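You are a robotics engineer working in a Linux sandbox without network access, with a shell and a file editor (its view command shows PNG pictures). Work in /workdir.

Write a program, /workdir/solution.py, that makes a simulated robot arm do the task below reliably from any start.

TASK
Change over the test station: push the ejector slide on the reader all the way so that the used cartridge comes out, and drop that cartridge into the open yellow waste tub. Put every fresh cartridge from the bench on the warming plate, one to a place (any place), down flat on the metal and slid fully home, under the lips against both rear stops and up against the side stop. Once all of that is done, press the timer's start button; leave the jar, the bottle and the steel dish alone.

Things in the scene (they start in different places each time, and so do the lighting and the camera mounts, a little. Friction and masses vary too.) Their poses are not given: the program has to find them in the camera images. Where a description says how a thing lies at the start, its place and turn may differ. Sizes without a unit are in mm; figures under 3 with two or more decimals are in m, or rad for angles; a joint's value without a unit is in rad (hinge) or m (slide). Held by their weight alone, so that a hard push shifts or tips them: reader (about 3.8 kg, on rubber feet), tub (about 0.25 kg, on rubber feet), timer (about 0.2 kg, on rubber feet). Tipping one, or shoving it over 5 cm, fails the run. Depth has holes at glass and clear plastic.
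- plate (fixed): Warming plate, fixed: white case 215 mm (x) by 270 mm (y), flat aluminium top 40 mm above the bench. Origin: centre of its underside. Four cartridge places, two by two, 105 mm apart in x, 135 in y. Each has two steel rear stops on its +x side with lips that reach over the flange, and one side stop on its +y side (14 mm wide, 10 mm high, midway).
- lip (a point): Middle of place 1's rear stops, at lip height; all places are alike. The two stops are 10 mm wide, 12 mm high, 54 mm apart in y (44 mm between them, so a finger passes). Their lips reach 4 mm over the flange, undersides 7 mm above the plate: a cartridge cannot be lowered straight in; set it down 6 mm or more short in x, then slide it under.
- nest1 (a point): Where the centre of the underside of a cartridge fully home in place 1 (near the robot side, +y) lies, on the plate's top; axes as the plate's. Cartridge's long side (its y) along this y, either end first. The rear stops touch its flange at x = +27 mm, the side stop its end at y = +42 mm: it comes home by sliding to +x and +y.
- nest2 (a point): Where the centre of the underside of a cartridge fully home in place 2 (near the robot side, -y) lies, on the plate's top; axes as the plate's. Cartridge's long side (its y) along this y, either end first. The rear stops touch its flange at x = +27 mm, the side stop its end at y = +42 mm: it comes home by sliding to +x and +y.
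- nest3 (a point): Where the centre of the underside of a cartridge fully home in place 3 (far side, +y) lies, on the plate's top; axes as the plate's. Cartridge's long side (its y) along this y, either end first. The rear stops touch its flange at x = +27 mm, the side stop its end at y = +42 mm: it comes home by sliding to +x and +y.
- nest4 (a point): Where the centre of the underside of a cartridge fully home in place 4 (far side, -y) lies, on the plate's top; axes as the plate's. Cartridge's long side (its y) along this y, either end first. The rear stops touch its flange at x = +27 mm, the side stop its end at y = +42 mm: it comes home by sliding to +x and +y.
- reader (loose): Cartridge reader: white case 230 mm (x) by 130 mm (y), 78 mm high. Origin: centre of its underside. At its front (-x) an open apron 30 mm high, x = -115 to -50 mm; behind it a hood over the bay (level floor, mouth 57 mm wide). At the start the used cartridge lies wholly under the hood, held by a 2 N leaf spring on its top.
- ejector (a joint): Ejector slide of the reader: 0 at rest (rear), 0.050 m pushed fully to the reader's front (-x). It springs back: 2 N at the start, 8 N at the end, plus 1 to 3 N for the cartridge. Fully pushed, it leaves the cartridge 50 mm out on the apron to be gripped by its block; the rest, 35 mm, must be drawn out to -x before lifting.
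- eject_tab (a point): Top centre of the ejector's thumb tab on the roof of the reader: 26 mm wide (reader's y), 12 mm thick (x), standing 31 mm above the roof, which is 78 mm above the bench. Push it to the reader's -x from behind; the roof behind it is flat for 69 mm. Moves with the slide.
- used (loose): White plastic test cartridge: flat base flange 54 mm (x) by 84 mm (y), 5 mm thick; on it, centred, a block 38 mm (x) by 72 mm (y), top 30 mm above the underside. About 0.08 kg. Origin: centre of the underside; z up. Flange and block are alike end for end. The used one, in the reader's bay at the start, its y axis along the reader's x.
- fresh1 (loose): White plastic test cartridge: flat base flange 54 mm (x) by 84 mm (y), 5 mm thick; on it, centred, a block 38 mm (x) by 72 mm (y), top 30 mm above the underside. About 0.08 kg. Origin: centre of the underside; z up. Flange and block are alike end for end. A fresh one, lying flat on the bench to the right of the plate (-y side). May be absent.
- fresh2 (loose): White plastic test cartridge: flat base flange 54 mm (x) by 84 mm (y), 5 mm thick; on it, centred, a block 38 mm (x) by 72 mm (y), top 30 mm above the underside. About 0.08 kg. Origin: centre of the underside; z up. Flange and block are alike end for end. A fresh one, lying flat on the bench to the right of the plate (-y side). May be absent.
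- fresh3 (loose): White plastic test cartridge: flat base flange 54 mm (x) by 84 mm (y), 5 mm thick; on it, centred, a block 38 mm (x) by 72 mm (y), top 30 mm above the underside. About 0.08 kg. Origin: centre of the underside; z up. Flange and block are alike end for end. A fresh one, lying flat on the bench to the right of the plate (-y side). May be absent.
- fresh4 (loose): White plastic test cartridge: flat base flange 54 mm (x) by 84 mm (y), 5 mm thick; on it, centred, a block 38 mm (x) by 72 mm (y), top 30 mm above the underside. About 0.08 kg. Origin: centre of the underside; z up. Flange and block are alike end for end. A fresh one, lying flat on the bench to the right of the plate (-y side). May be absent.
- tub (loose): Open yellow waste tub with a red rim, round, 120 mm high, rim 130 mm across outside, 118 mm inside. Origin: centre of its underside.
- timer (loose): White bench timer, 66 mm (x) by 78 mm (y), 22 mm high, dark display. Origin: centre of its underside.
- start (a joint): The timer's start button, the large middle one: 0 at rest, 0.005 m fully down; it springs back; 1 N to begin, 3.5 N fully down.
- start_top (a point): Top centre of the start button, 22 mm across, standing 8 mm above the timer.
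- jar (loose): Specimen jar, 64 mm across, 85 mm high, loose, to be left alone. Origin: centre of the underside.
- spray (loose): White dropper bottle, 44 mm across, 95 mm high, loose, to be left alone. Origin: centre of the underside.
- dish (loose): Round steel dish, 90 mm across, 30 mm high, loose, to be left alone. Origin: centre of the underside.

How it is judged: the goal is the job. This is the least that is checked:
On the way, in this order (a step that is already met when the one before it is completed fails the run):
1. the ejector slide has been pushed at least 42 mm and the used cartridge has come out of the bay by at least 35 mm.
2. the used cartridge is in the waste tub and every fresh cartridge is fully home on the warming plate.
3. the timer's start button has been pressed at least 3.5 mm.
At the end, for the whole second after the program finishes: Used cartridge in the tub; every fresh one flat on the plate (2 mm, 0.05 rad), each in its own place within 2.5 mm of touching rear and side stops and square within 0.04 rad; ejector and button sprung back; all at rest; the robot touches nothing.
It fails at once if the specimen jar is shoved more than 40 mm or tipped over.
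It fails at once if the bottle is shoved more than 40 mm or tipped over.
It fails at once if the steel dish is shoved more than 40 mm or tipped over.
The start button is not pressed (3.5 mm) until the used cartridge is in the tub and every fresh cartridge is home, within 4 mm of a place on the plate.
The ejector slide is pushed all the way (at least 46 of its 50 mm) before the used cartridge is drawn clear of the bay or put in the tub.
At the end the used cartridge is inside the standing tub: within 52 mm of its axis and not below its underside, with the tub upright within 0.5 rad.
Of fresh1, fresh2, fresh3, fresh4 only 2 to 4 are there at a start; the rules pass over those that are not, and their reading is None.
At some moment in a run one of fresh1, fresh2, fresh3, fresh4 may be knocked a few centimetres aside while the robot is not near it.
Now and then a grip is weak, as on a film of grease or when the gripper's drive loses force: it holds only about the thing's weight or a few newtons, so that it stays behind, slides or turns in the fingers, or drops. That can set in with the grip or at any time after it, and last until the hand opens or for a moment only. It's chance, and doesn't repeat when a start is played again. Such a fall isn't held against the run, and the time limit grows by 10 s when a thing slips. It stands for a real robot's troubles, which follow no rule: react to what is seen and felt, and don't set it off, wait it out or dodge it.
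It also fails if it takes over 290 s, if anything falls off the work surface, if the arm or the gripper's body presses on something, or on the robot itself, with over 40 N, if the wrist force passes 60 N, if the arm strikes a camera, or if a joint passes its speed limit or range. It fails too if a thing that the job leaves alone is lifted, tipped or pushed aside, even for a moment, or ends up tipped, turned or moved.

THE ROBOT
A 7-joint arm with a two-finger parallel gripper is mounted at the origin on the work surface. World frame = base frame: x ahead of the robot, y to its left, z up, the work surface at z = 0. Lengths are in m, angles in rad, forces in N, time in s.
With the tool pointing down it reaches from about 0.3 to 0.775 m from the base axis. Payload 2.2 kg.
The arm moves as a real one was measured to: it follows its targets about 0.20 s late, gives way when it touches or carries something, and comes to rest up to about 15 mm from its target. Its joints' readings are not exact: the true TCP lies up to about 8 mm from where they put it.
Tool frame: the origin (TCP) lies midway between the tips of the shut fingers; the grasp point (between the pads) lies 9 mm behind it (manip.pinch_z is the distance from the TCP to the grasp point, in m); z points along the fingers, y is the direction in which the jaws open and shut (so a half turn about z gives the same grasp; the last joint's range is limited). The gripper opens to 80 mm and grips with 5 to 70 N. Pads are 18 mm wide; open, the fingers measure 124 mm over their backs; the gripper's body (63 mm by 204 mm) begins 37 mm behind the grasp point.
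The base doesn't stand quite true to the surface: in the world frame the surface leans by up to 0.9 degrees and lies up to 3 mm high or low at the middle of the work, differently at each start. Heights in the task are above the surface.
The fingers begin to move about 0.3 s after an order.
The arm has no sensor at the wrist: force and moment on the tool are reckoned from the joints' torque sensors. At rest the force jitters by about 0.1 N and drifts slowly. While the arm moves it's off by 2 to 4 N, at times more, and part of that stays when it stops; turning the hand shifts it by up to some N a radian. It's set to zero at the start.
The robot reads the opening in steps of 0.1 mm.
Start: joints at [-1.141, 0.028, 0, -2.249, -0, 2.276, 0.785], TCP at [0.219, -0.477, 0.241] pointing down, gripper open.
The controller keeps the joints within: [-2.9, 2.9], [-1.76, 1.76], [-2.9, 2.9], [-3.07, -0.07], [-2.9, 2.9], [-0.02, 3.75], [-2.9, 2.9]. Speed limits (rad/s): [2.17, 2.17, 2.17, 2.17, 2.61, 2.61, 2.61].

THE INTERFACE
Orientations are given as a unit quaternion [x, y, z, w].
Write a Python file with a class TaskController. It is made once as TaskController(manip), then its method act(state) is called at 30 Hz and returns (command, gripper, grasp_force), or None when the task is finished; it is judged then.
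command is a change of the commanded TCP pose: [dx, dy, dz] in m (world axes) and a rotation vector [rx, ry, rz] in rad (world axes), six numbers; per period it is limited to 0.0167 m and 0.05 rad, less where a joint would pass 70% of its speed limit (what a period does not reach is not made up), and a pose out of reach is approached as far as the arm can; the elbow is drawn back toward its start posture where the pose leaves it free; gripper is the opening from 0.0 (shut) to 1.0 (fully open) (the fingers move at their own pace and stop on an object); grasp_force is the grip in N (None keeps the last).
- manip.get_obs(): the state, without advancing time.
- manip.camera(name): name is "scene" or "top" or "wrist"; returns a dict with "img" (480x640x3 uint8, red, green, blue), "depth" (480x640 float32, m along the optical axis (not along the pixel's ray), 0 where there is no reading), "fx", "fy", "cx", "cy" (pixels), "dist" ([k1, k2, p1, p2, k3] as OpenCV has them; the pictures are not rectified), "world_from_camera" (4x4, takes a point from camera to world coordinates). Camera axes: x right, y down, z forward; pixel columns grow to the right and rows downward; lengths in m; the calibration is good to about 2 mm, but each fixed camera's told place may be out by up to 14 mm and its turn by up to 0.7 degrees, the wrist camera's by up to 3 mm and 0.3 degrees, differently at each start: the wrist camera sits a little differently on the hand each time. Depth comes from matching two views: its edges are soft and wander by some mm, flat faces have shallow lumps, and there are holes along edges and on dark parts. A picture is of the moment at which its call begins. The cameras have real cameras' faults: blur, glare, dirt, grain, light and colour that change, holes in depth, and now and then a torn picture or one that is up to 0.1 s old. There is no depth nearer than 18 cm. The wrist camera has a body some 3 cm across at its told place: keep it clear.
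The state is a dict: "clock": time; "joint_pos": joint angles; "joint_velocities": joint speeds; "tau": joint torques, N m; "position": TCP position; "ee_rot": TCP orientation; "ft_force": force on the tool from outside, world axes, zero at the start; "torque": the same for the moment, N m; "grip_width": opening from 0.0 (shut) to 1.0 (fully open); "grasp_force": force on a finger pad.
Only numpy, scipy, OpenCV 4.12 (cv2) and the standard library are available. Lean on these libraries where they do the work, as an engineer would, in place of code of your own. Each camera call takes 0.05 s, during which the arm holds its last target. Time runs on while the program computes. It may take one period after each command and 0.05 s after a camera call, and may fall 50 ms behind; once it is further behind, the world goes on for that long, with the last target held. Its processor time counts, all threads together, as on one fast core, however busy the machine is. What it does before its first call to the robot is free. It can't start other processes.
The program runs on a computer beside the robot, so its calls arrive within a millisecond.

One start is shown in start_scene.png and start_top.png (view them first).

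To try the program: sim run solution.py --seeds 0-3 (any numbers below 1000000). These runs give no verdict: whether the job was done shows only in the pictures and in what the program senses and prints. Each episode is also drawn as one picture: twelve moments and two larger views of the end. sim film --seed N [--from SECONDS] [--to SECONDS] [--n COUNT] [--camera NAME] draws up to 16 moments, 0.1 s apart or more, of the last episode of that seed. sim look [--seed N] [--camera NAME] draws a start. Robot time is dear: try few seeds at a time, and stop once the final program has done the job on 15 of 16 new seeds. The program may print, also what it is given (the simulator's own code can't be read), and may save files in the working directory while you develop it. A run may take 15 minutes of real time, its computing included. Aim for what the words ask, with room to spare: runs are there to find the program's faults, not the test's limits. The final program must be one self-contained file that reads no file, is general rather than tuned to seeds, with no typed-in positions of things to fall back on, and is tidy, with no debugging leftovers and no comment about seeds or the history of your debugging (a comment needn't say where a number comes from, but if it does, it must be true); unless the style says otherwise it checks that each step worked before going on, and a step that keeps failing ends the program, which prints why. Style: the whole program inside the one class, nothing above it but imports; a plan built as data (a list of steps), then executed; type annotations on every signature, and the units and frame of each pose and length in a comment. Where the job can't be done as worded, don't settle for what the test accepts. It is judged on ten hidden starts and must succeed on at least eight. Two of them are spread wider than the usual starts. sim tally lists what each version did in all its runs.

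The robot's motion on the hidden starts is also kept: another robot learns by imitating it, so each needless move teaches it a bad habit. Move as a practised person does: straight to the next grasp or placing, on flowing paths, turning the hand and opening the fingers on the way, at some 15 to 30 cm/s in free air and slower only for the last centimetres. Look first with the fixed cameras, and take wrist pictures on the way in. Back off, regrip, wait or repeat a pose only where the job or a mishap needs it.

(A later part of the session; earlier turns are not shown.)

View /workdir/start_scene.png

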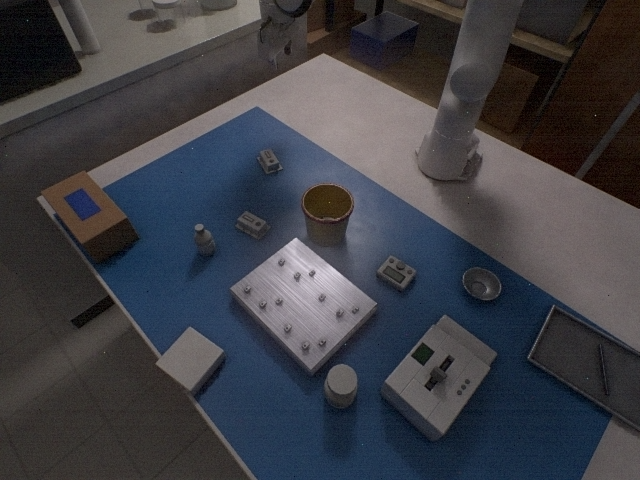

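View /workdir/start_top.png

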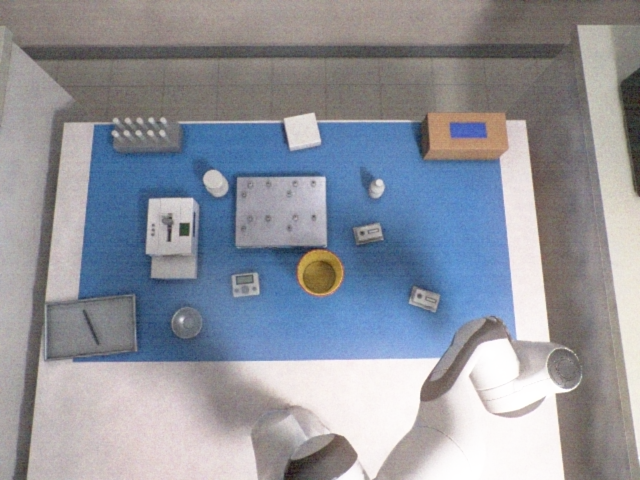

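```bash
cd /workdir; python3 - <<'E'
from ed import Ed
with Ed() as e:
    e.r("np.linalg.norm(gap[:2]) < 0.045 and","np.linalg.norm(gap[:2]) < 0.07 and")
    e.r("""        for _ in range(12):
            view = self._view("wrist", self.shift)
""","""        for picture in range(20):
            if picture == 9:  # glare makes holes in the depth, and moves with the viewpoint
                self._go((hover + [-0.015, 0, 0.04, 0, 0, 0], 0.08))
            view = self._view("wrist", self.shift)
""")
    e.r("""        self._go((pose + 0.024 * back, self.APPROACH))
        slack = min((grip.opening - grip.width) / 5, 0.004)
""","""        self._go((pose + 0.024 * back, 0.11))
        slack = min((grip.opening - grip.width) / 2 - 0.0024, 0.007)
""")
    e.r("abs(gap[0]) < 0.006","abs(gap[0]) < 0.010")
    e.r("abs(self._hand()[5] - pose[5]) < 0.05","abs(self._hand()[5] - pose[5]) < 0.08")
    e.r("""        yield from self._until(lined_up, 4.0)
        self._go((pose, 0.06))""","""        yield from self._until(lined_up)
        self._go((pose, 0.07))""")
    e.r("""        yield from self._until(lambda: not self.route)
        yield from self._audit()
""","""        yield from self._until(lambda: not self.route)
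        yield from self._audit()
        yield from self._until(lambda: self._width() < 0.003)
""")
    e.r("self._hand()[2] < push_z + 0.03)","self._hand()[2] < push_z + 0.03 and self._width() < 0.003)")
    e.r("""        reader = self._trace(view, self.reader, self.APRON, reach=0.02)
        if reader is None:
            return None
        self.reader = reader
        used = self._trace(view, reader @ self._frame(self.EJECTED_X, 0, self.APRON.height, np.pi / 2), self.BLOCK)
        return used if used is not None and self._within(reader, used[:3, 3])[0] < self.EJECTED_X + 0.003 else None
""","""        self.reader = self._refine([view], self.reader, self.APRON)
        used = self._trace(view, self._ejected(), self.BLOCK)
        if used is None or self._within(self.reader, used[:3, 3])[0] > self.EJECTED_X + 0.003:
            return None
        return used
""")
    e.r("""        self.used = self.reader @ self._frame(self.EJECTED_X, 0, self.APRON.height, np.pi / 2)
        grip = self._bay_grip()
        self._go((self._hover(self.used, grip), self.APPROACH))
""","""        grip = self._bay_grip()
        hover = self._hover(self._ejected(), grip)
        self._go((hover, self.APPROACH))
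""")
    e.r("""self._sight(self._hover(self.used, grip), self._see_ejected,
                                           "the""","""self._sight(hover, self._see_ejected, "the""")
    e.r("    def _place(self",'''    def _ejected(self) -> np.ndarray:
        """Frame of the used cartridge after a full stroke of the ejector."""
        return self.reader @ self._frame(self.EJECTED_X, 0, self.APRON.height, np.pi / 2)

    def _place(self''')
    e.span("            plates[name] = self._trace","        self.plate = plates","""            plates[name] = self._refine([view], self._find([view], self.PLATE, turns, "plate"), self.PLATE)
""")
    e.r("""        while len(self.filled) < self.count:
            if len(self.filled) + len""","""        for _ in range(12):
            if len(self.filled) == self.count:
                return
            if len(self.filled) + len""")
    e.r("""                yield from self._roll_over(cartridge)
""","""                yield from self._roll_over(cartridge)
        raise self.Mishap("the cartridges keep going astray")
""")
    e.r("on_bench = planned.cartridge[2, 3] == 0","on_bench = self._lies_flat(planned.cartridge, 0.0)")
    e.r("""    def _on_plate(self, cartridge: np.ndarray) -> bool:
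        return abs(cartridge[2, 3] - self.PLATE.height) < 0.003 and cartridge[2, 2] > 0.998
""",'''    @staticmethod
    def _lies_flat(cartridge: np.ndarray, floor: float) -> bool:
        """Whether the cartridge lies flat on a surface of height `floor` (m)."""
        return abs(cartridge[2, 3] - floor) < 0.003 and cartridge[2, 2] > 0.998
''')
    e.s=e.s.replace("self._on_plate(cartridge)","self._lies_flat(cartridge, self.PLATE.height)")
    e.span("    def _forget_moved(","    def _blocker(",'''    def _gone(self, view: View, cartridge: np.ndarray) -> bool:
        """Whether the view looks through the place where the upright cartridge's block should be."""
        return np.mean(self._relief(view, cartridge, self.BLOCK) < -0.018) > 0.2

    def _forget_moved(self, view: View, plate: Optional[np.ndarray], tolerance: float) -> None:
        """Frees the places whose cartridge is gone, or over `tolerance` (m) from home, on the view's `plate`."""
        if plate is None:
            return
        for place in list(self.filled):
            x, y, _, turn = self._seating(view, plate, place) or (0, 0, 0, 0)
            if (self._gone(view, plate @ self._frame(*self.PLACES[place], self.PLATE.height))
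                    or max(-x, -y, abs(turn) * self.BLOCK.width / 2) > tolerance):
                self.filled.remove(place)
                self.whereabouts = self._place(place)[:2, 3]

''')
    e.r("""self._see_plate(view), 0.003)
        found""","""self._see_plate(view), 0.003)
        self.loose = [frame for frame in self.loose if self._upright(frame) and not self._gone(view, frame)]
        found""")
    e.r("min(options, key=lambda option: option[0])","min(options, key=lambda option: option[0], default=(np.inf, None, None))")
E
cat -n solution.py | sed -n 1,560p
```

```bash
cd /workdir; awk 'length>120{print FILENAME":"NR": "length}' solution.py; wc -l solution.py; cat -n solution.py | sed -n 560,860p
```

```text
     1	import functools
     2	import itertools
     3	from collections import deque
     4	from typing import Any, Callable, Generator, Iterator, NamedTuple, Optional, Sequence
     5	
     6	import cv2
     7	import numpy as np
     8	from scipy.optimize import least_squares
     9	from scipy.spatial.transform import Rotation
    10	
    11	
    12	class TaskController:
    13	    """Changes over the test station: eject, discard, load the plate, start the timer.
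    14	
    15	    Units are m, rad, s and N throughout. Frames:
    16	      world  the robot's base frame, as its joint readings have it.
    17	      bench  x and y as the top camera saw them at the start, z the height above the bench. Each
    18	             wrist sighting ties it to the world frame anew, which cancels the arm's errors nearby.
    19	      tool   origin at the TCP, z along the fingers, y the way the jaws move.
    20	    A "frame" is a 4x4 transform; a thing's frame has the origin and axes of the task description.
    21	    A "pose" is the hand's [x, y, z, tilt about x, tilt about y, yaw]; zero tilt points straight down.
    22	    Frames and poses are in the bench frame unless noted. Steps are generators: one yield per period.
    23	    """
    24	
    25	    Script = Generator[None, None, Any]
    26	
    27	    class Mishap(Exception):
    28	        """A step did not have the effect it should have had."""
    29	
    30	    class Step(NamedTuple):
    31	        name: str
    32	        run: Callable[[], Generator]
    33	        tries: int
    34	
    35	    class Face(NamedTuple):
    36	        """A level rectangle on a thing, in that thing's frame (m)."""
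    37	        x: float       # centre
    38	        length: float  # along x
    39	        width: float   # along y
    40	        height: float
    41	        drop: float    # how far below the face its outline is traced
    42	
    43	    class View(NamedTuple):
    44	        """A depth picture as heights above the bench."""
    45	        height: np.ndarray      # per pixel (m), NaN where there is no reading
    46	        projection: np.ndarray  # 3x4, bench point (m) to pixel
    47	        eye: np.ndarray         # camera position, bench frame (m)
    48	        level: np.ndarray       # the bench in the world frame (m): z = level . (x, y, 1)
    49	
    50	    class Grip(NamedTuple):
    51	        hand: np.ndarray  # tool frame in the cartridge's frame
    52	        width: float      # of the block between the pads (m)
    53	        opening: float    # of the jaws on the way in (m)
    54	        cost: float       # handicap against the plainest grip, as metres of travel
    55	
    56	    class Job(NamedTuple):
    57	        cartridge: np.ndarray  # its frame
    58	        grip: "TaskController.Grip"
    59	        place: Optional[int]
    60	
    61	    # Things, each in its own frame (m).
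    62	    PLATE = Face(0.0, 0.210, 0.265, 0.040, 0.014)  # the aluminium top, a little inside the case
    63	    ROOF = Face(0.0325, 0.165, 0.130, 0.078, 0.020)
    64	    APRON = Face(-0.0825, 0.065, 0.130, 0.030, 0.012)
    65	    TAB = Face(0.040, 0.012, 0.026, 0.109, 0.012)
    66	    TIMER = Face(0.0, 0.066, 0.078, 0.022, 0.010)
    67	    BLOCK = Face(0.0, 0.038, 0.072, 0.030, 0.011)
    68	    FLANGE = Face(0.0, 0.054, 0.084, 0.005, 0.002)
    69	    PLACES = ((-0.056, 0.0643), (-0.056, -0.0707), (0.049, 0.0643), (0.049, -0.0707))  # plate frame
    70	    STOPS = ((0.030, 0.027), (0.030, -0.027), (0.0, 0.046))  # centres, from a place's centre
    71	    STOP = Face(0.0, 0.014, 0.010, 0.012, 0.005)
    72	    STROKE = 0.050      # of the ejector
    73	    EJECTED_X = -0.058  # centre of the used cartridge after a full stroke, reader frame
    74	    BUTTON_X, BUTTON_RADIUS, BUTTON_TOP, BUTTON_TRAVEL = -0.017, 0.011, 0.030, 0.005
    75	    TUB_RADIUS, TUB_HEIGHT = 0.065, 0.120
    76	
    77	    # The hand.
    78	    MAX_OPENING = 0.080  # m
    79	    GRIP_FORCE = 40.0    # N
    80	    GRIP_HEIGHT = 0.015  # TCP above a held cartridge's underside (m)
    81	    LOOK_RANGE = 0.095   # TCP above a face for the wrist camera to read its depth (m)
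    82	    ROLL = np.radians(68)  # by which a fallen cartridge is turned in one go
    83	    FIXED_PRECISION = {"top": 0.010, "scene": 0.0045}  # least shift that each camera can be trusted on (m)
    84	    SEARCH_HEIGHT = 0.19  # TCP above the bench when looking for a stray cartridge (m)
    85	    FINGERTIPS = (326.3, 329.0, 182.7)  # open tips with a true camera mount: column, row, gap (pixels)
    86	
    87	    # Motion.
    88	    PERIOD = 1 / 30  # s
    89	    LAG = 0.23       # of the arm behind its target (s)
    90	    SMOOTHING = 10   # periods over which a route is averaged, which rounds its corners
    91	    CRUISE, APPROACH, CREEP = 0.25, 0.15, 0.035  # m/s
    92	    TURN_RATES = (0.6, 0.6, 1.2)  # of the tilts and the yaw (rad/s)
    93	    GAIN_P, GAIN_I, GAIN_D = 0.45, 4.0, 0.035  # on the tracking error (1, 1/s, s)
    94	    GIVE = 0.001       # how far the hand yields across a guided motion (m/N)
    95	    BUMP_FORCE = 16.0  # sudden force that stops a free move (N)
    96	    SET_DOWN = (-0.013, -0.007)  # where a cartridge is set down, from its place, plate axes (m)
    97	
    98	    # Obstacle map, bench frame (m): rows run along x, columns along y.
    99	    MAP_ORIGIN, MAP_SHAPE, CELL = (0.15, -0.62), (185, 300), 0.004
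   100	    PATH_MARGIN = 0.020
   101	    WANTED_CLEARANCE = 0.020
   102	    COLLISION_COST = 7.0  # crowding above which a pose would touch something
   103	
   104	    def __init__(self, manip: Any) -> None:
   105	        self.manip = manip
   106	        self.plan = [
   107	            self.Step("survey the bench", self._survey, 3),
   108	            self.Step("push the ejector", self._eject, 3),
   109	            self.Step("drop the used cartridge in the tub", self._discard, 5),
   110	            self.Step("load the warming plate", self._load_plate, 8),
   111	            self.Step("press the start button", self._start_timer, 5),
   112	            self.Step("leave the plate in order", self._last_check, 4),
   113	        ]
   114	        self.script = self._execute()
   115	        self.grips = self._list_grips()
   116	
   117	        self.level = np.zeros(3)  # the bench in the world frame (m): z = level . (x, y, 1)
   118	        self.slope = np.zeros(2)  # its slope along x and y as the fixed cameras see it
   119	        self.shift = np.zeros(2)  # world x, y minus bench x, y (m)
   120	        self.mount = np.zeros(3)  # correction of the wrist camera's told place, camera axes (m)
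   121	        self.fixed_shift: dict[str, np.ndarray] = {}  # as self.shift, for each fixed camera
   122	        self.plate = self.reader = self.timer = self.tub = np.eye(4)  # frames
   123	        self.fixtures = np.zeros(self.MAP_SHAPE, np.float32)  # heights of all but cartridges (m)
   124	        self.count = 0                          # of the fresh cartridges
   125	        self.loose: list[np.ndarray] = []       # frames of the fresh cartridges still to be placed
   126	        self.filled: list[int] = []             # places that hold a cartridge
   127	        self.used: Optional[np.ndarray] = None  # frame of the used cartridge while it lies in view
   128	        self.whereabouts = np.zeros(2)          # x, y last known of the cartridge in question (m)
   129	        self.last_view: Optional[TaskController.View] = None  # the wrist view of the latest sighting
   130	        self.held: Optional[TaskController.Grip] = None
   131	
   132	        self.state: dict = {}
   133	        self.opening = self.MAX_OPENING  # ordered (m)
   134	        self.force = np.zeros(3)         # on the tool, world axes (N)
   135	        self.tare = np.zeros(3)          # slow average of the force: its reading without contact (N)
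   136	        self.in_contact = False          # freezes the tare and lifts the bump guard
   137	        self.route: deque = deque()      # (pose, speed in m/s) still to be passed
   138	        self.carrot = np.zeros(6)        # pose that runs along the route
   139	        self.recent: deque = deque(maxlen=self.SMOOTHING)  # carrots, world frame
   140	        self.history: deque = deque(maxlen=20)             # (time, smoothed carrot), world frame
   141	        self.track: deque = deque(maxlen=6)                # latest measured poses, world frame
   142	        self.target = np.zeros(6)        # commanded pose, world frame
   143	        self.trim = np.zeros(6)          # feedback added to the smoothed carrot, world frame
   144	        self.free_trim = np.zeros(6)     # its slow average out of contact
   145	        self.error = np.zeros(6)         # tracking error in the last period, world frame
   146	        self.drift = np.zeros(6)         # its change over that period
   147	        self.guide: Optional[np.ndarray] = None  # direction of a motion that a thing guides
   148	        self.pushes: list[tuple[np.ndarray, float]] = []  # (direction, N) under force control
   149	
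   150	    def act(self, state: dict) -> Optional[tuple[np.ndarray, float, float]]:
   151	        self._sense(state)
   152	        try:
   153	            next(self.script)
   154	        except StopIteration:
   155	            return None
   156	        return self._servo(), self.opening / self.MAX_OPENING, self.GRIP_FORCE
   157	
   158	    # ------------------------------------------------------------------ the steps
   159	
   160	    def _execute(self) -> Script:
   161	        """Runs the plan. A step that fails is tried again; one that keeps failing ends the run."""
   162	        for step in self.plan:
   163	            for attempt in range(1, step.tries + 1):
   164	                try:
   165	                    yield from step.run()
   166	                    break
   167	                except self.Mishap as mishap:
   168	                    print(f"{self.state['clock']:.1f} s, {step.name}, try {attempt}: {mishap}")
   169	                    yield from self._back_off()
   170	            else:
   171	                print(f"Giving up: could not {step.name} in {step.tries} tries.")
   172	                return
   173	        print(f"Done: used cartridge in the tub, {len(self.filled)} fresh ones home, timer started.")
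   174	
   175	    def _survey(self) -> Script:
   176	        """Finds everything with the fixed cameras, and calibrates the wrist camera."""
   177	        self._calibrate_wrist()
   178	        turns = np.radians(np.arange(-42, 43, 6))
   179	        plates = {}
   180	        for name in ("top", "scene"):
   181	            view = self._view(name, np.zeros(2))
   182	            plates[name] = self._refine([view], self._find([view], self.PLATE, turns, "plate"), self.PLATE)
   183	        self.plate = plates["top"]
   184	        self.fixed_shift = {name: (plate - self.plate)[:2, 3] for name, plate in plates.items()}
   185	        self.shift = self.fixed_shift["scene"] / 2
   186	        views = self._fixed_views()
   187	        self.level = np.mean([view.level for view in views], axis=0)
   188	        self.slope = self.level[:2]
   189	        self.reader = self._refine(views, self._find(views, self.ROOF, turns, "reader"), self.ROOF)
   190	        self.tub = self._find_tub(views)
   191	        self.timer = self._refine(views, self._find(views, self.TIMER, turns, "timer"), self.TIMER)
   192	        self.loose = self._bench_cartridges(views)
   193	        self.count = len(self.loose)
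   194	        if not self.loose:
   195	            raise self.Mishap("no fresh cartridge is to be seen")
   196	        self.fixtures = self._map_fixtures(views)
   197	        self.carrot = self._hand()
   198	        yield
   199	
   200	    def _eject(self) -> Script:
   201	        """Pushes the tab to its end stop with the shut fingers and sees the cartridge come out."""
   202	        start_x = self.TAB.x + 0.026  # TCP in the reader's frame (m), as is every x and z below
   203	        end_x = self.TAB.x + self.TAB.length / 2 + 0.007 - self.STROKE
   204	        push_z = self.ROOF.height + 0.019
   205	
   206	        def finger(x: float, z: float) -> np.ndarray:
   207	            return self._pose(self.reader @ self._frame(x, 0, z) @ self._pointing_down())
   208	
   209	        def finger_x() -> float:
   210	            return self._within(self.reader, self._hand())[0]
   211	
   212	        self.opening = 0.0
   213	        seen = yield from self._approach(
   214	            finger(start_x, self.ROOF.height + self.LOOK_RANGE + 0.01),
   215	            lambda view: self._trace(view, self.reader, self.ROOF, reach=0.028), "the reader")
   216	        self.reader = self._register(self.reader, seen)
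   217	        self._go((finger(start_x, push_z + 0.02), self.APPROACH), (finger(start_x - 0.002, push_z), 0.10))
   218	        yield from self._until(lambda: self._hand()[2] < push_z + 0.03 and self._width() < 0.003)
   219	
   220	        # Bearing slightly down on the tab, never up, keeps the reader's feet from sliding.
   221	        forward = -self.reader[:3, 0]
   222	        self.in_contact, self.guide = True, forward
   223	        self._go((finger(end_x + 0.006, push_z - 0.011), 0.07), (finger(end_x - 0.012, push_z - 0.012), 0.025))
   224	        yield from self._until(lambda: self._resistance(forward) > 18 or finger_x() < end_x - 0.008 or (
   225	            finger_x() < end_x + 0.004 and self._resistance(forward) > 8 and self._speed(forward) < 0.008))
   226	        self._halt()
   227	        if finger_x() > end_x + 0.008:
   228	            raise self.Mishap("the slide jammed short of its stop")
   229	
   230	        self._go((finger(finger_x() + 0.008, push_z), 0.08),
   231	                 (finger(finger_x() + 0.008, self.TAB.height + 0.030), self.APPROACH))
   232	        yield from self._until(lambda: not self.route)
   233	        grip = self._bay_grip()
   234	        hover = self._hover(self._ejected(), grip)
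   235	        self._go((hover, self.APPROACH))
   236	        yield from self._until(lambda: self._hand()[2] > self.TAB.height)
   237	        self.in_contact, self.opening = False, grip.opening
   238	        self.used = yield from self._sight(hover, self._see_ejected, "the used cartridge a full stroke out")
   239	
   240	    def _discard(self) -> Script:
   241	        """Takes the used cartridge from wherever it lies, drops it in the tub and sees it lie there."""
   242	        if self.used is None:
   243	            if (yield from self._search(self._note_used)):
   244	                return
   245	            self.whereabouts = self.used[:2, 3]
   246	            hover = self._hover(self.used, self._best_grip(self.used))
   247	            used, self.used = self.used, None
   248	            self.used = yield from self._approach(hover, lambda view: self._see_stray(view, used), "the used cartridge")
   249	        used, self.used = self.used, None
< truncated lines 250-318 >
...d clear."""
   319	        yield from self._load_plate()  # has work only if the audit below has failed on an earlier try
   320	        button = self.timer @ self._frame(self.BUTTON_X, 0, self.BUTTON_TOP)
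   321	        room = self._room(self._obstacles())
   322	        hands = [self._pose(button @ self._frame(yaw=yaw) @ self._pointing_down())
   323	                 for yaw in np.radians(np.arange(0, 360, 15))]
   324	        press = min(hands, key=lambda pose: 0.03 * abs(pose[5] - self.carrot[5])
   325	                    + self._crowding(room, self._matrix(pose), self._hand_points(None)))
   326	        self.opening = 0.0
   327	        seen = yield from self._approach(press + [0, 0, self.LOOK_RANGE + 0.01, 0, 0, 0],
   328	                                         self._see_button, "the start button")
   329	        self._register(button, seen)
   330	        self._go((press + [0, 0, 0.012, 0, 0, 0], self.APPROACH))
   331	        yield from self._until(lambda: not self.route)
   332	        yield from self._audit()
   333	        yield from self._until(lambda: self._width() < 0.003)
   334	        self._go((press - [0, 0, 0.016, 0, 0, 0], 0.025))
   335	        down = np.array([0.0, 0.0, -1.0])
   336	        yield from self._until(lambda: self._hand()[2] < press[2] + 0.008)
   337	        self.in_contact = True
   338	        yield from self._until(lambda: self._resistance(down) > 4.0, 2.0)
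   339	        bottomed = yield from self._push([(down, 7.0)])
   340	        depth = press[2] - self._hand()[2]
   341	        if not bottomed or abs(depth - self.BUTTON_TRAVEL) > 0.005:
   342	            raise self.Mishap(f"the button was not felt to bottom out ({1000 * depth:.1f} mm down)")
   343	        self._halt()
   344	        self._go((press + [0, 0, 0.07, 0, 0, 0], self.APPROACH))
   345	        yield from self._until(lambda: self._hand()[2] > press[2] + 0.062)
   346	
   347	    def _last_check(self) -> Script:
   348	        """Sees that every cartridge is still home, and puts back one that is not."""
   349	        yield from self._load_plate()
   350	        yield from self._audit()
   351	
   352	    # ------------------------------------------------------------------ handling
   353	
   354	    def _approach(self, hover: np.ndarray, see: Callable[[View], Optional[np.ndarray]], what: str) -> Script:
   355	        """Travels towards the pose `hover` and returns the frame of the thing sighted on the way in."""
   356	        self._travel(hover)
   357	        return (yield from self._sight(hover, see, what))
   358	
   359	    def _sight(self, hover: np.ndarray, see: Callable[[View], Optional[np.ndarray]], what: str) -> Script:
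   360	        """Takes wrist pictures as the hand nears the pose `hover`, and returns the frame `see` finds.
   361	
   362	        Two pictures have to agree, which weeds out stale and torn ones.
   363	        """
   364	        def in_sight() -> bool:
   365	            gap = self._hand() - hover
   366	            return np.linalg.norm(gap[:2]) < 0.07 and -0.012 < gap[2] < 0.06 and abs(gap[5]) < 0.25
   367	
   368	        yield from self._until(in_sight)
   369	        sightings = []
   370	        for picture in range(20):
   371	            if picture == 9:  # glare makes holes in the depth, and moves with the viewpoint
   372	                self._go((hover + [-0.015, 0, 0.04, 0, 0, 0], 0.08))
   373	            view = self._view("wrist", self.shift)
   374	            frame = see(view)
   375	            if frame is not None:
   376	                spot = (self._world_from_bench(view.level, self.shift) @ frame)[:3, 3]
   377	                if any(np.linalg.norm(spot - earlier) < 0.002 for earlier in sightings):
   378	                    self.level, self.last_view = view.level, view
   379	                    return frame
   380	                sightings.append(spot)
   381	            yield
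   382	            self._guard()
   383	        raise self.Mishap(f"the wrist camera does not show {what}")
   384	
   385	    def _grasp(self, cartridge: np.ndarray, grip: Grip) -> Script:
   386	        """Comes down on the cartridge from above and closes the jaws on its block."""
   387	        hand = cartridge @ grip.hand
   388	        pose = self._pose(hand)
   389	        back = np.r_[-hand[:3, 2], 0, 0, 0]
   390	        self.whereabouts, self.opening = cartridge[:2, 3], grip.opening
   391	        self._travel(pose + 0.065 * back, self.APPROACH)
   392	        self._go((pose + 0.024 * back, 0.11))
   393	        slack = min((grip.opening - grip.width) / 2 - 0.0024, 0.007)
   394	
   395	        def lined_up() -> bool:
   396	            gap = self._within(hand, self._hand())
   397	            return (not self.route and abs(gap[1]) < slack and abs(gap[0]) < 0.010
   398	                    and abs(self._hand()[5] - pose[5]) < 0.08 and self._width() > grip.opening - 0.003)
   399	
   400	        yield from self._until(lined_up)
   401	        self._go((pose, 0.07))
   402	        yield from self._until(lambda: -self._within(hand, self._hand())[2] < 0.024)
   403	        self.in_contact = True
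   404	        yield from self._until(lambda: self._resistance(hand[:3, 2]) > 7
   405	                               or -self._within(hand, self._hand())[2] < 0.006, 2.0)
   406	        if -self._within(hand, self._hand())[2] >= 0.006:
   407	            raise self.Mishap("a finger came down on something")
   408	        self.opening = 0.0
   409	        yield from self._until(lambda: self._width() < grip.width - 0.005 or (
   410	            self._width() < grip.width + 0.002 and self.state["grasp_force"] > self.GRIP_FORCE / 2), 1.2)
   411	        if abs(self._width() - grip.width) > 0.003:
   412	            self.held = grip
   413	            raise self.Mishap(f"the jaws closed to {1000 * self._width():.0f} mm, not on the block")
   414	        self.held, self.in_contact = grip, False
   415	
   416	    def _draw_out(self, distance: float) -> Script:
   417	        """Draws the held cartridge `distance` (m) along the apron, which frees its block, then up and out.
   418	
   419	        The thin flange has room to rise in the bay's mouth, and so never overhangs the apron by much.
   420	        """
   421	        outward = np.r_[-self.reader[:3, 0], 0, 0, 0]
   422	        drawn = self.carrot + distance * outward + [0, 0, 0.002, 0, 0, 0]
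   423	        self.in_contact, self.guide = True, outward[:3]
   424	        self._go((drawn, 0.07), (drawn + 0.018 * outward + [0, 0, 0.018, 0, 0, 0], 0.07))
   425	        yield from self._until(lambda: not self.route)
   426	        self.in_contact, self.guide = False, None
   427	
   428	    def _touch_down(self, pose: np.ndarray) -> Script:
   429	        """Lowers the held cartridge until it rests on the plate, where the hand should be at `pose`."""
   430	        down = np.array([0.0, 0.0, -1.0])
   431	        self._go((pose + [0, 0, 0.035, 0, 0, 0], self.APPROACH), (pose + [0, 0, 0.012, 0, 0, 0], 0.09),
   432	                 (pose - [0, 0, 0.010, 0, 0, 0], self.CREEP))
   433	        yield from self._until(lambda: self._hand()[2] < pose[2] + 0.016)
   434	        self.in_contact = True
   435	        if not (yield from self._until(lambda: self._resistance(down) > 3.0, 2.0)):
   436	            raise self.Mishap("the cartridge did not meet the plate")
   437	        if self._hand()[2] > pose[2] + 0.0045:
   438	            yield from self._push([(down, 5.0)])
   439	            if self._hand()[2] > pose[2] + 0.0045:
   440	                raise self.Mishap("the cartridge is not flat on the plate")
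   441	
   442	    def _square_up(self, yaw: float) -> Script:
   443	        """Turns the hand to `yaw` (rad) with the held cartridge on the plate, backing it off the stops a little."""
   444	        turn = yaw - self.carrot[5]
   445	        back = -0.04 * abs(turn) * (self.plate[:3, 0] + self.plate[:3, 1])
   446	        self.in_contact = True
   447	        self._go((self.carrot + np.r_[back, 0, 0, turn], self.CREEP))
   448	        yield from self._until(lambda: abs(self._hand()[5] - yaw) < 0.008, 1.5)
   449	
   450	    def _slide_home(self) -> Script:
   451	        """Keeps the held cartridge down and slides it against the side stop and the rear stops."""
   452	        self.in_contact = True
   453	        down, rear, side = np.array([0.0, 0.0, -1.0]), self.plate[:3, 0], self.plate[:3, 1]
   454	        yield from self._push([(down, 3.5), (rear, 9.0), (side, 8.0)], travel=0.026)
   455	
   456	    def _let_go(self) -> Script:
   457	        """Eases off the stops while the jaws open, so that the hand does not jump."""
   458	        width, self.held = self.held.width, None
   459	        self.whereabouts, self.opening = self._hand()[:2], min(width + 0.016, self.MAX_OPENING)
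   460	        self.pushes = [(direction, 1.5) for direction, _ in self.pushes]
   461	        yield from self._until(lambda: self._width() > width + 0.0005, 1.0)
   462	        self._hold_here()
   463	        yield from self._until(lambda: self._width() > width + 0.003, 1.0)
   464	
   465	    def _open_jaws(self) -> Script:
   466	        """Lets the held cartridge fall."""
   467	        self.whereabouts, self.opening, self.held = self._hand()[:2], self.held.opening, None
   468	        yield from self._until(lambda: self._width() > self.opening - 0.002, 1.5)
   469	
   470	    def _check_home(self, place: int) -> Script:
   471	        """Rises off the cartridge towards the next job, measuring it against its stops on the way."""
   472	        look_height = self.PLATE.height + self.BLOCK.height + self.LOOK_RANGE
   473	        clear, top = self.carrot.copy(), self.carrot.copy()
   474	        onward = np.mean([thing[:2, 3] for thing in self.loose or [self.timer]], axis=0) - top[:2]
   475	        clear[2] += 0.04
   476	        top[:3] = *(top[:2] + 0.035 * onward / np.linalg.norm(onward)), look_height + 0.02
   477	        self._go((clear, self.APPROACH), (top, self.CRUISE))
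   478	        yield from self._until(lambda: self._hand()[2] > clear[2] - 0.015)
   479	        self.in_contact = False
   480	        yield from self._until(lambda: self._hand()[2] > look_height - 0.012)
   481	        verdict = "cannot be seen in its place"
   482	        for _ in range(6):
   483	            view = self._view("wrist", self.shift)
   484	            plate = self._see_plate(view)
   485	            if plate is not None and (seating := self._seating(view, plate, place)) is not None:
   486	                x, y, z, turn = seating
   487	                if max(-x, -y, z) < 0.0018 and max(x, y) < 0.003 and abs(turn) < 0.03:
   488	                    self._forget_moved(view, plate, 0.003)
   489	                    self.filled.append(place)
   490	                    return
   491	                verdict = f"is off by x {1000 * x:.1f}, y {1000 * y:.1f}, z {1000 * z:.1f} mm and {turn:.3f} rad"
   492	            yield
   493	        raise self.Mishap(f"the cartridge {verdict}")
   494	
   495	    def _audit(self) -> Script:
   496	        """Checks with the fixed cameras that no cartridge has left its place or lies on the bench."""
   497	        views = []
   498	        for name, shift in self.fixed_shift.items():
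   499	            views.append(self._view(name, shift))
   500	            self._forget_moved(views[-1], self._trace(views[-1], self.plate, self.PLATE), self.FIXED_PRECISION[name])
   501	            yield
   502	        self.loose = self._bench_cartridges(views)
   503	        self.count = max(self.count, len(self.filled) + len(self.loose))
   504	        if len(self.filled) < self.count:
   505	            raise self.Mishap("a fresh cartridge is out of place")
   506	
   507	    # ------------------------------------------------------------------ after a mishap
   508	
   509	    def _back_off(self) -> Script:
   510	        """Stops, lets go and starts the hand straight up."""
   511	        self._halt()
   512	        self.in_contact = True
   513	        if self.held is not None and self._width() < self.held.width - 0.005 and self.state["grasp_force"] < 2:
   514	            self.whereabouts, self.opening, self.held = self._hand()[:2], self.held.opening, None
   515	        elif self.held is not None:
   516	            yield from self._open_jaws()
   517	        raised = self.carrot.copy()
   518	        raised[2] = max(raised[2], self.TUB_HEIGHT + 0.02)
   519	        self._go((raised, self.APPROACH))
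   520	        yield from self._until(lambda: self._hand()[2] > raised[2] - 0.05, 3.0)
   521	        self.in_contact, self.tare = False, self.force.copy()
   522	
   523	    def _search(self, note: Callable[[View], Optional[bool]]) -> Script:
   524	        """Looks down on a missing cartridge's whereabouts, then on whatever the fixed cameras find new.
   525	
   526	        Ends with the first wrist picture for which `note` has an answer, and returns that answer.
   527	        """
   528	        self.opening = self.MAX_OPENING
   529	        spots = [self.whereabouts]
   530	        for look in range(4):
   531	            if look == 1:
   532	                spots += [lump[:, :2].mean(axis=0) for view in self._fixed_views() for lump in self._lumps(view, 0.015)]
   533	                spots.append(self.tub[:2, 3])
   534	            if look == len(spots):
   535	                break
   536	            self.whereabouts = spots[look]
   537	            above = self._pose(self._frame(*spots[look], self.SEARCH_HEIGHT, self.carrot[5]) @ self._pointing_down())
   538	            self._travel(above)
   539	            yield from self._until(lambda: np.linalg.norm((self._hand() - above)[:3]) < 0.010 and not self.route)
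   540	            for _ in range(2):
   541	                if (answer := note(self._view("wrist", self.shift))) is not None:
   542	                    return answer
   543	                yield
   544	        raise self.Mishap("the cartridge is nowhere to be gripped")
   545	
   546	    def _note_used(self, view: View) -> Optional[bool]:
   547	        """True if the used cartridge is in the tub, False if it lies elsewhere (noted), None if unseen."""
   548	        if self._tub_holds_cartridge(view):
   549	            return True
   550	        self.used = next(self._strays(view), None)
   551	        return None if self.used is None else False
   552	
   553	    def _note_fresh(self, view: View) -> Optional[bool]:
   554	        """Brings the list of loose cartridges up to date. True if it has gained one, else None."""
   555	        self._forget_moved(view, self._see_plate(view), 0.003)
   556	        self.loose = [frame for frame in self.loose if self._upright(frame) and not self._gone(view, frame)]
   557	        found = list(itertools.islice(self._strays(view), self.count - len(self.filled) - len(self.loose)))
   558	        self.loose += found
   559	        return True if found else None
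   560
```

```text
solution.py:603: 129
solution.py:682: 123
solution.py:788: 121
solution.py:1019: 122
solution.py:1215: 123
1433 solution.py
   560	
   561	    def _roll_over(self, cartridge: np.ndarray) -> Script:
   562	        """Rolls a fallen cartridge towards upright and lets it settle on a free spot of the bench."""
   563	        costs = self._pick_costs(self._room(self._obstacles()), cartridge)
   564	        rolls = [(cartridge @ grip.hand @ self._leaning(roll) @ np.linalg.inv(grip.hand), grip, cost)
   565	                 for grip, cost in zip(self._grips_for(cartridge), costs) for roll in (-self.ROLL, self.ROLL)]
   566	        grip, hand = self._free_spot([roll for roll in rolls if roll[0][2, 2] > cartridge[2, 2] + 0.4])
   567	        yield from self._grasp(cartridge, grip)
   568	        yield from self._set_aside(hand)
   569	
   570	    def _free_spot(self, holds: Sequence[tuple[np.ndarray, Grip, float]]) -> tuple[Grip, np.ndarray]:
   571	        """Of the holds (cartridge frame, grip, cost), the best one's grip and tool frame to lay it on the bench."""
   572	        room = self._room(self._obstacles())
   573	        spots = [(self.plate @ (x, y, 0, 1))[:2] for x in (-0.19, -0.12, -0.05) for y in (-0.26, -0.33, -0.40)]
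   574	        options = []
   575	        for (cartridge, grip, cost), spot in itertools.product(holds, spots):
   576	            hand = self._poised(cartridge, spot, 0.003) @ grip.hand
   577	            outline = np.vstack([self._hand_points(grip.opening), self._within(grip.hand, self._body_points())])
   578	            crowding = self._crowding(room, self._frame(z=0.004) @ hand, outline)
   579	            if hand[2, 2] < -0.6:
   580	                options.append((cost + crowding + np.linalg.norm(spot - cartridge[:2, 3]), grip, hand))
   581	        cost, grip, hand = min(options, key=lambda option: option[0], default=(np.inf, None, None))
   582	        if cost > self.COLLISION_COST:
   583	            raise self.Mishap("there is no room to lay the cartridge down")
   584	        return grip, hand
   585	
   586	    def _set_aside(self, hand: np.ndarray) -> Script:
   587	        """Carries the cartridge to the tool frame `hand`, just above the bench, and lets go."""
   588	        release = self._pose(hand)
   589	        self._travel(release + [0, 0, 0.04, 0, 0, 0], self.APPROACH)
   590	        self._go((release, 0.06))
   591	        yield from self._until(lambda: np.linalg.norm((self._hand() - release)[:3]) < 0.003)
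   592	        yield from self._open_jaws()
   593	        self._go((release - np.r_[0.06 * hand[:3, 2], 0, 0, 0], self.APPROACH))
   594	
   595	    # ------------------------------------------------------------------ choosing grips and places
   596	
   597	    def _list_grips(self) -> list[Grip]:
   598	        """Grips across the block or end to end, upright or leaning, central or towards an end."""
   599	        grips = []
   600	        for quarter, lean, along in itertools.product(range(4), (0, -0.2, 0.2), (0, -0.018, 0.018)):
   601	            across = quarter % 2 == 1
   602	            if across or along == 0:
   603	                hand = self._frame(0, along, self.GRIP_HEIGHT, quarter * np.pi / 2) @ self._pointing_down() @ self._leaning(lean)
   604	                width = self.BLOCK.length if across else self.BLOCK.width
   605	                cost = (0 if across else 0.25) + 0.8 * abs(lean) + 10 * abs(along)
   606	                grips.append(self.Grip(hand, width, min(width + 0.024, self.MAX_OPENING), cost))
   607	        return grips
   608	
   609	    def _grips_for(self, cartridge: np.ndarray) -> list[Grip]:
   610	        """The usual grips, or for a fallen cartridge grips on its level axis, leaning by various angles."""
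   611	        if self._upright(cartridge):
   612	            return self.grips
   613	        if cartridge[2, 2] < -0.75:  # on its back: by the flange
   614	            axis, width, pinch = 0, self.FLANGE.length, (0, 0, 0)
   615	        elif abs(cartridge[2, 1]) < abs(cartridge[2, 0]):  # on its side: end to end
   616	            axis, width, pinch = 1, self.BLOCK.width, (0.011 * np.sign(cartridge[2, 0]), 0, 0.021)
   617	        else:  # on its end: across the block
   618	            axis, width, pinch = 0, self.BLOCK.length, (0, 0.010 * np.sign(cartridge[2, 1]), 0.021)
   619	        grips = []
   620	        for sign, lean in itertools.product((1, -1), np.radians((-48, -34, -20, 20, 34, 48))):
   621	            jaws = sign * np.eye(3)[axis]
   622	            down = -cartridge[2, :3] * (1 - abs(jaws))
   623	            down /= np.linalg.norm(down)
   624	            hand = self._frame(*pinch)
   625	            hand[:3, :3] = np.column_stack([np.cross(jaws, down), jaws, down])
   626	            hand = hand @ self._leaning(lean) @ self._frame(z=self.manip.pinch_z)
   627	            if hand[2, 2] < 0.05 or width == self.FLANGE.length:  # the fingers keep clear of the flange
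   628	                grips.append(self.Grip(hand, width, min(width + 0.024, self.MAX_OPENING), 0.2 * abs(lean)))
   629	        return grips
   630	
   631	    def _bay_grip(self) -> Grip:
   632	        """Across the end of the block that sticks out of the bay, the cartridge's +y end."""
   633	        hand = self._frame(0, 0.013, self.GRIP_HEIGHT, -np.pi / 2) @ self._pointing_down()
   634	        return self.Grip(hand, self.BLOCK.length, self.BLOCK.length + 0.024, 0.0)
   635	
   636	    def _pick_costs(self, room: np.ndarray, cartridge: np.ndarray) -> np.ndarray:
   637	        """Cost of taking the cartridge with each grip, as metres of travel."""
   638	        costs = []
   639	        for grip in self._grips_for(cartridge):
   640	            hand = cartridge @ grip.hand
   641	            costs.append(grip.cost + 0.05 * abs(self._pose(hand)[5] - self.carrot[5])
   642	                         + self._crowding(room, hand, self._hand_points(grip.opening)))
   643	        return np.array(costs)
   644	
   645	    def _job_costs(self, cartridges: Sequence[np.ndarray]) -> tuple[np.ndarray, list[int]]:
   646	        """Costs (m) by cartridge, free place and grip; and the list of free places."""
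   647	        free = [place for place in range(len(self.PLACES)) if place not in self.filled]
   648	        room = self._room(self._obstacles([]))
   649	        body = self._hand_points(None)
   650	        placing = {}
   651	        costs = np.zeros((len(cartridges), len(free), len(self.grips)))
   652	        for i, cartridge in enumerate(cartridges):
   653	            others = [other for other in cartridges if other is not cartridge]
   654	            picking = self._pick_costs(self._room(self._obstacles(others)), cartridge)
   655	            for j, place in enumerate(free):
   656	                goal = self._set_down(place, cartridge)
   657	                key = (place, goal[0, 0] > 0)
   658	                if key not in placing:
   659	                    placing[key] = np.array([self._crowding(room, goal @ grip.hand, body) for grip in self.grips])
   660	                in_the_way = sum(other[2, 3] > 0.02 and np.linalg.norm((goal - other)[:2, 3]) < 0.1 for other in others)
   661	                stretch = max(np.linalg.norm(goal[:2, 3]) - 0.70, 0)
   662	                costs[i, j] = (picking + placing[key] + np.linalg.norm((goal - cartridge)[:2, 3])
   663	                               + 3 * in_the_way + 5 * stretch)
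   664	        return costs, free
   665	
   666	    def _choose_job(self, candidates: list[np.ndarray], planned: Optional[Grip] = None) -> Job:
   667	        """The nearest easy candidate, with the grip and place that also leave good places for the rest.
   668	
   669	        A grip already `planned` is kept unless another is clearly better. Cartridges that have
   670	        fallen over, or lie astray on the plate, go first.
   671	        """
   672	        for cartridge in candidates:
   673	            if not self._upright(cartridge):
   674	                return self.Job(cartridge, self._best_grip(cartridge), None)
   675	        cartridges = candidates + [other for other in self.loose
   676	                                   if self._upright(other) and not any(other is c for c in candidates)]
   677	        costs, free = self._job_costs(cartridges)
   678	        if len(cartridges) > len(free):
   679	            raise self.Mishap("there are more cartridges than places")
   680	        costs[0] -= [0.3 * (grip is planned) for grip in self.grips]
   681	        cheapest = costs.min(axis=2)
   682	        first = int(np.argmin([np.linalg.norm(c[:2, 3] - self.carrot[:2]) + 0.3 * cheapest[i].min() - 10 * (c[2, 3] > 0.02)
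   683	                               for i, c in enumerate(candidates)]))
   684	        started = self._started_place(cartridges[first])
   685	        orders = [order for order in itertools.permutations(range(len(free)), len(cartridges))
   686	                  if started in (None, free[order[first]])]
   687	        place = min(orders, key=lambda order: cheapest[range(len(cartridges)), order].sum())[first]
   688	        return self.Job(cartridges[first], self.grips[int(costs[first, place].argmin())], free[place])
   689	
   690	    def _best_grip(self, cartridge: np.ndarray) -> Grip:
   691	        return self._grips_for(cartridge)[int(self._pick_costs(self._room(self._obstacles()), cartridge).argmin())]
   692	
   693	    def _ejected(self) -> np.ndarray:
   694	        """Frame of the used cartridge after a full stroke of the ejector."""
   695	        return self.reader @ self._frame(self.EJECTED_X, 0, self.APRON.height, np.pi / 2)
   696	
   697	    def _place(self, place: int) -> np.ndarray:
   698	        """Frame of a cartridge that is home in the place."""
   699	        return self.plate @ self._frame(*self.PLACES[place], self.PLATE.height)
   700	
   701	    def _set_down(self, place: int, cartridge: np.ndarray) -> np.ndarray:
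   702	        """Frame in which to set the cartridge down short of the place, the nearer end first."""
   703	        flipped = cartridge[:3, 0] @ self.plate[:3, 0] < 0
   704	        return self._place(place) @ self._frame(*self.SET_DOWN, 0, np.pi * flipped)
   705	
   706	    def _poised(self, cartridge: np.ndarray, spot: np.ndarray, z: float) -> np.ndarray:
   707	        """The cartridge's frame shifted so that its middle is over `spot` and its lowest point at z (m)."""
   708	        body = self._body_points() @ cartridge[:3, :3].T + cartridge[:3, 3]
   709	        return self._frame(*(spot - body[:, :2].mean(axis=0)), z - body[:, 2].min()) @ cartridge
   710	
   711	    @staticmethod
   712	    def _upright(cartridge: np.ndarray) -> bool:
   713	        return cartridge[2, 2] > 0.8
   714	
   715	    @staticmethod
   716	    def _lies_flat(cartridge: np.ndarray, floor: float) -> bool:
   717	        """Whether the cartridge lies flat on a surface of height `floor` (m)."""
   718	        return abs(cartridge[2, 3] - floor) < 0.003 and cartridge[2, 2] > 0.998
   719	
   720	    def _started_place(self, cartridge: np.ndarray) -> Optional[int]:
   721	        """The free place, if any, into which the cartridge can be slid from where it lies."""
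   722	        for place in range(len(self.PLACES)):
   723	            x, y, _ = self._within(self._place(place), cartridge[:3, 3])
   724	            if (place not in self.filled and self._lies_flat(cartridge, self.PLATE.height) and -0.022 < x < 0.003
   725	                    and -0.015 < y < 0.003 and abs(cartridge[:3, 0] @ self.plate[:3, 1]) < 0.2):
   726	                return place
   727	        return None
   728	
   729	    def _hover(self, cartridge: np.ndarray, grip: Grip) -> np.ndarray:
   730	        """Pose above the grip from which the wrist camera reads the block's top."""
   731	        hand = cartridge @ grip.hand
   732	        top = (self._body_points() @ cartridge[2, :3]).max() + cartridge[2, 3]
   733	        if not self._upright(cartridge):
   734	            hand = self._frame(*hand[:3, 3], self._pose(hand)[5]) @ self._pointing_down()
   735	        return self._pose(hand @ self._frame(z=hand[2, 3] - top - self.LOOK_RANGE))
   736	
   737	    # ------------------------------------------------------------------ obstacles
   738	
   739	    def _map_fixtures(self, views: Sequence[View]) -> np.ndarray:
   740	        """Height map (m) of all but the cartridges: known things by their shapes, the rest as seen."""
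   741	        heights = np.zeros(self.MAP_SHAPE, np.float32)
   742	        for view in views:
   743	            filled = np.nan_to_num(view.height)
   744	            smooth = cv2.morphologyEx(filled, cv2.MORPH_GRADIENT, np.ones((3, 3))) < 0.025
   745	            points = self._points(view, smooth & (filled > 0.012) & (filled < 0.14))
   746	            np.maximum.at(heights, self._cells(points), points[:, 2])
   747	        heights = cv2.morphologyEx(heights, cv2.MORPH_CLOSE, np.ones((3, 3)))
   748	        heights[[0, -1]] = heights[:, [0, -1]] = 0  # where points from beyond the map pile up
   749	        shapes = [(self.plate, self.PLATE), (self.timer, self.TIMER), (self.reader, self.APRON),
   750	                  (self.reader, self.ROOF), (self.reader, self.TAB)]
   751	        shapes += [(self._place(place) @ self._frame(*stop), self.STOP)
   752	                   for place in range(len(self.PLACES)) for stop in self.STOPS]
   753	        for frame, face in shapes + [(cartridge, self.BLOCK) for cartridge in self.loose]:
   754	            self._stamp(heights, frame, face._replace(length=face.length + 0.03, width=face.width + 0.03), 0.0)
   755	        centre = tuple(int(index) for index in self._cells(self.tub[:3, 3])[::-1])
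   756	        cv2.circle(heights, centre, round((self.TUB_RADIUS + 0.02) / self.CELL), 0.0, -1)
   757	        _, labels, blobs, _ = cv2.connectedComponentsWithStats((heights > 0).astype(np.uint8))
   758	        heights[blobs[labels, cv2.CC_STAT_AREA] < 12] = 0  # specks
   759	        for frame, face in shapes:
   760	            self._stamp(heights, frame, face, frame[2, 3] + face.height)
   761	        cv2.circle(heights, centre, round(self.TUB_RADIUS / self.CELL), self.TUB_HEIGHT, -1)
   762	        return heights
   763	
   764	    def _obstacles(self, loose: Optional[Sequence[np.ndarray]] = None) -> np.ndarray:
   765	        """Height map (m) with the placed cartridges and the given loose ones (by default all)."""
   766	        heights = self.fixtures.copy()
   767	        for frame in [self._place(place) for place in self.filled] + list(self.loose if loose is None else loose):
   768	            body = self._body_points() @ frame[:3, :3].T + frame[:3, 3]
   769	            if frame[2, 2] > 0.998:
   770	                self._stamp(heights, frame, self.BLOCK, body[:, 2].max())
   771	            else:
   772	                cells = np.column_stack(self._cells(body)[::-1]).astype(np.int32)
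   773	                cv2.fillConvexPoly(heights, cv2.convexHull(cells), body[:, 2].max())
   774	        return heights
   775	
   776	    def _stamp(self, heights: np.ndarray, frame: np.ndarray, face: Face, value: float) -> None:
   777	        corners = np.array([(face.x + x * face.length / 2, y * face.width / 2, 0, 1)
   778	                            for x, y in ((1, 1), (1, -1), (-1, -1), (-1, 1))]) @ frame.T
   779	        cv2.fillConvexPoly(heights, np.column_stack(self._cells(corners)[::-1]).astype(np.int32), value)
   780	
   781	    def _cells(self, points: np.ndarray) -> tuple[np.ndarray, np.ndarray]:
   782	        """Map rows and columns of bench points (m)."""
   783	        index = np.rint((points[..., :2] - self.MAP_ORIGIN) / self.CELL).astype(int)
   784	        return np.clip(index[..., 0], 0, self.MAP_SHAPE[0] - 1), np.clip(index[..., 1], 0, self.MAP_SHAPE[1] - 1)
   785	
   786	    def _room(self, heights: np.ndarray) -> list[np.ndarray]:
   787	        """The height map (m) with its obstacles widened by 0, 1, 2... cells."""
   788	        return [self._widen(heights, cells * self.CELL) for cells in range(round(self.WANTED_CLEARANCE / self.CELL) + 1)]
   789	
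   790	    def _widen(self, heights: np.ndarray, margin: float) -> np.ndarray:
   791	        size = 2 * round(margin / self.CELL) + 1
   792	        return cv2.dilate(heights, cv2.getStructuringElement(cv2.MORPH_ELLIPSE, (size, size)))
   793	
   794	    def _crowding(self, room: Sequence[np.ndarray], hand: np.ndarray, outline: np.ndarray) -> float:
   795	        """Cost (m of travel) of the tool frame `hand` for want of room, sideways or in the last joint."""
   796	        points = outline @ hand[:3, :3].T + hand[:3, 3]
   797	        cells = self._cells(points)
   798	        hits = [np.count_nonzero(heights[cells] > points[:, 2] - 0.005) for heights in room]
   799	        last_joint = np.arctan2(hand[1, 3], hand[0, 3]) + np.pi / 4 - self._yaw(hand)
   800	        return (0.12 * np.count_nonzero(hits) ** 2 + 0.2 * hits[0]
   801	                + 50.0 * (np.cos(last_joint) < np.cos(2.65)))
   802	
   803	    def _hand_points(self, opening: Optional[float]) -> np.ndarray:
   804	        """Points (m, tool frame) on the undersides of body, camera, wrist and, given an opening, fingers."""
   805	        patches = [(-0.0315, 0.0315, -0.102, 0.102, -0.046), (0.03, 0.10, -0.021, 0.011, -0.077),
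   806	                   (-0.045, 0.045, -0.045, 0.045, -0.105), (-0.06, 0.06, -0.06, 0.06, -0.16)]
   807	        if opening is not None:
   808	            for side, (thickness, z) in itertools.product((-1, 1), ((0.012, 0.0), (0.022, -0.018))):
   809	                patches.append((-0.010, 0.010, side * opening / 2, side * (opening / 2 + thickness), z))
   810	        return np.vstack([self._patch(*patch) for patch in patches])
   811	
   812	    def _body_points(self) -> np.ndarray:
   813	        """Points (m, cartridge frame) over the top and bottom faces of a cartridge's block and flange."""
   814	        return np.vstack([self._patch(-face.length / 2, face.length / 2, -face.width / 2, face.width / 2, z)
   815	                          for face in (self.BLOCK, self.FLANGE) for z in (0.0, face.height)])
   816	
   817	    @staticmethod
   818	    @functools.lru_cache(maxsize=None)
   819	    def _patch(x0: float, x1: float, y0: float, y1: float, z: float) -> np.ndarray:
   820	        """Points at most 12 mm apart over a rectangle at height z (m)."""
   821	        xs, ys = (np.linspace(a, b, int(abs(b - a) / 0.012) + 2) for a, b in ((x0, x1), (y0, y1)))
   822	        return np.array([(x, y, z) for x in xs for y in ys])
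   823	
   824	    def _travel(self, goal: np.ndarray, speed: float = CRUISE) -> None:
   825	        """Routes the hand to the pose `goal`, at `speed` (m/s), on the lowest arch that clears everything.
   826	
   827	        With a cartridge in hand a bend round something tall is preferred to a climb over it.
   828	        """
   829	        start = self.route[-1][0] if self.route else self.carrot
   830	        outline = self._hand_points(self.MAX_OPENING if self.held is None else self.held.width)
   831	        if self.held is not None:
   832	            outline = np.vstack([outline, self._within(self.held.hand, self._body_points())])
   833	        heights = self._widen(self._obstacles(), self.PATH_MARGIN) + self.PATH_MARGIN
   834	        share = np.linspace(0, 1, 21)
   835	        line = start + np.outer(share, goal - start)
   836	        turned = np.einsum("nij,pj->npi", self._rotation(line).as_matrix(), outline)
   837	        sideways = np.array([start[1] - goal[1], goal[0] - start[0]])
   838	        routes = []
   839	        for bend in (0, -0.15, 0.15, -0.3, 0.3) if self.held is not None else (0,):
   840	            path = line.copy()
   841	            path[:, :2] += bend * np.outer(np.sin(np.pi * share), sideways)
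   842	            floor = (heights[self._cells(turned + path[:, None, :3])] - turned[..., 2]).max(axis=1)
   843	            floor[0] = max(floor[0], min(start[2] + 0.04, goal[2]))
   844	            path[:, 2] = self._arch(np.maximum(floor, line[:, 2]))
   845	            path = np.vstack([start, path, goal])
   846	            length = np.linalg.norm(np.diff(path[:, :3], axis=0), axis=1).sum()
   847	            beyond = max(np.linalg.norm(path[:, :2], axis=1).max() - 0.74, 0)
   848	            routes.append((length + 4 * path[:, 2].max() + 10 * beyond, path))
   849	        self._go(*((pose, speed) for pose in min(routes, key=lambda route: route[0])[1][1:]))
   850	
   851	    @staticmethod
   852	    def _arch(floor: np.ndarray) -> np.ndarray:
   853	        """The lowest concave curve that lies on or above evenly spaced heights."""
   854	        arch = floor.copy()
   855	        for i, j in itertools.combinations(range(len(floor)), 2):
   856	            arch[i:j] = np.maximum(arch[i:j], floor[i] + (floor[j] - floor[i]) * np.arange(j - i) / (j - i))
   857	        return arch
   858	
   859	    # ------------------------------------------------------------------ seeing
   860
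```

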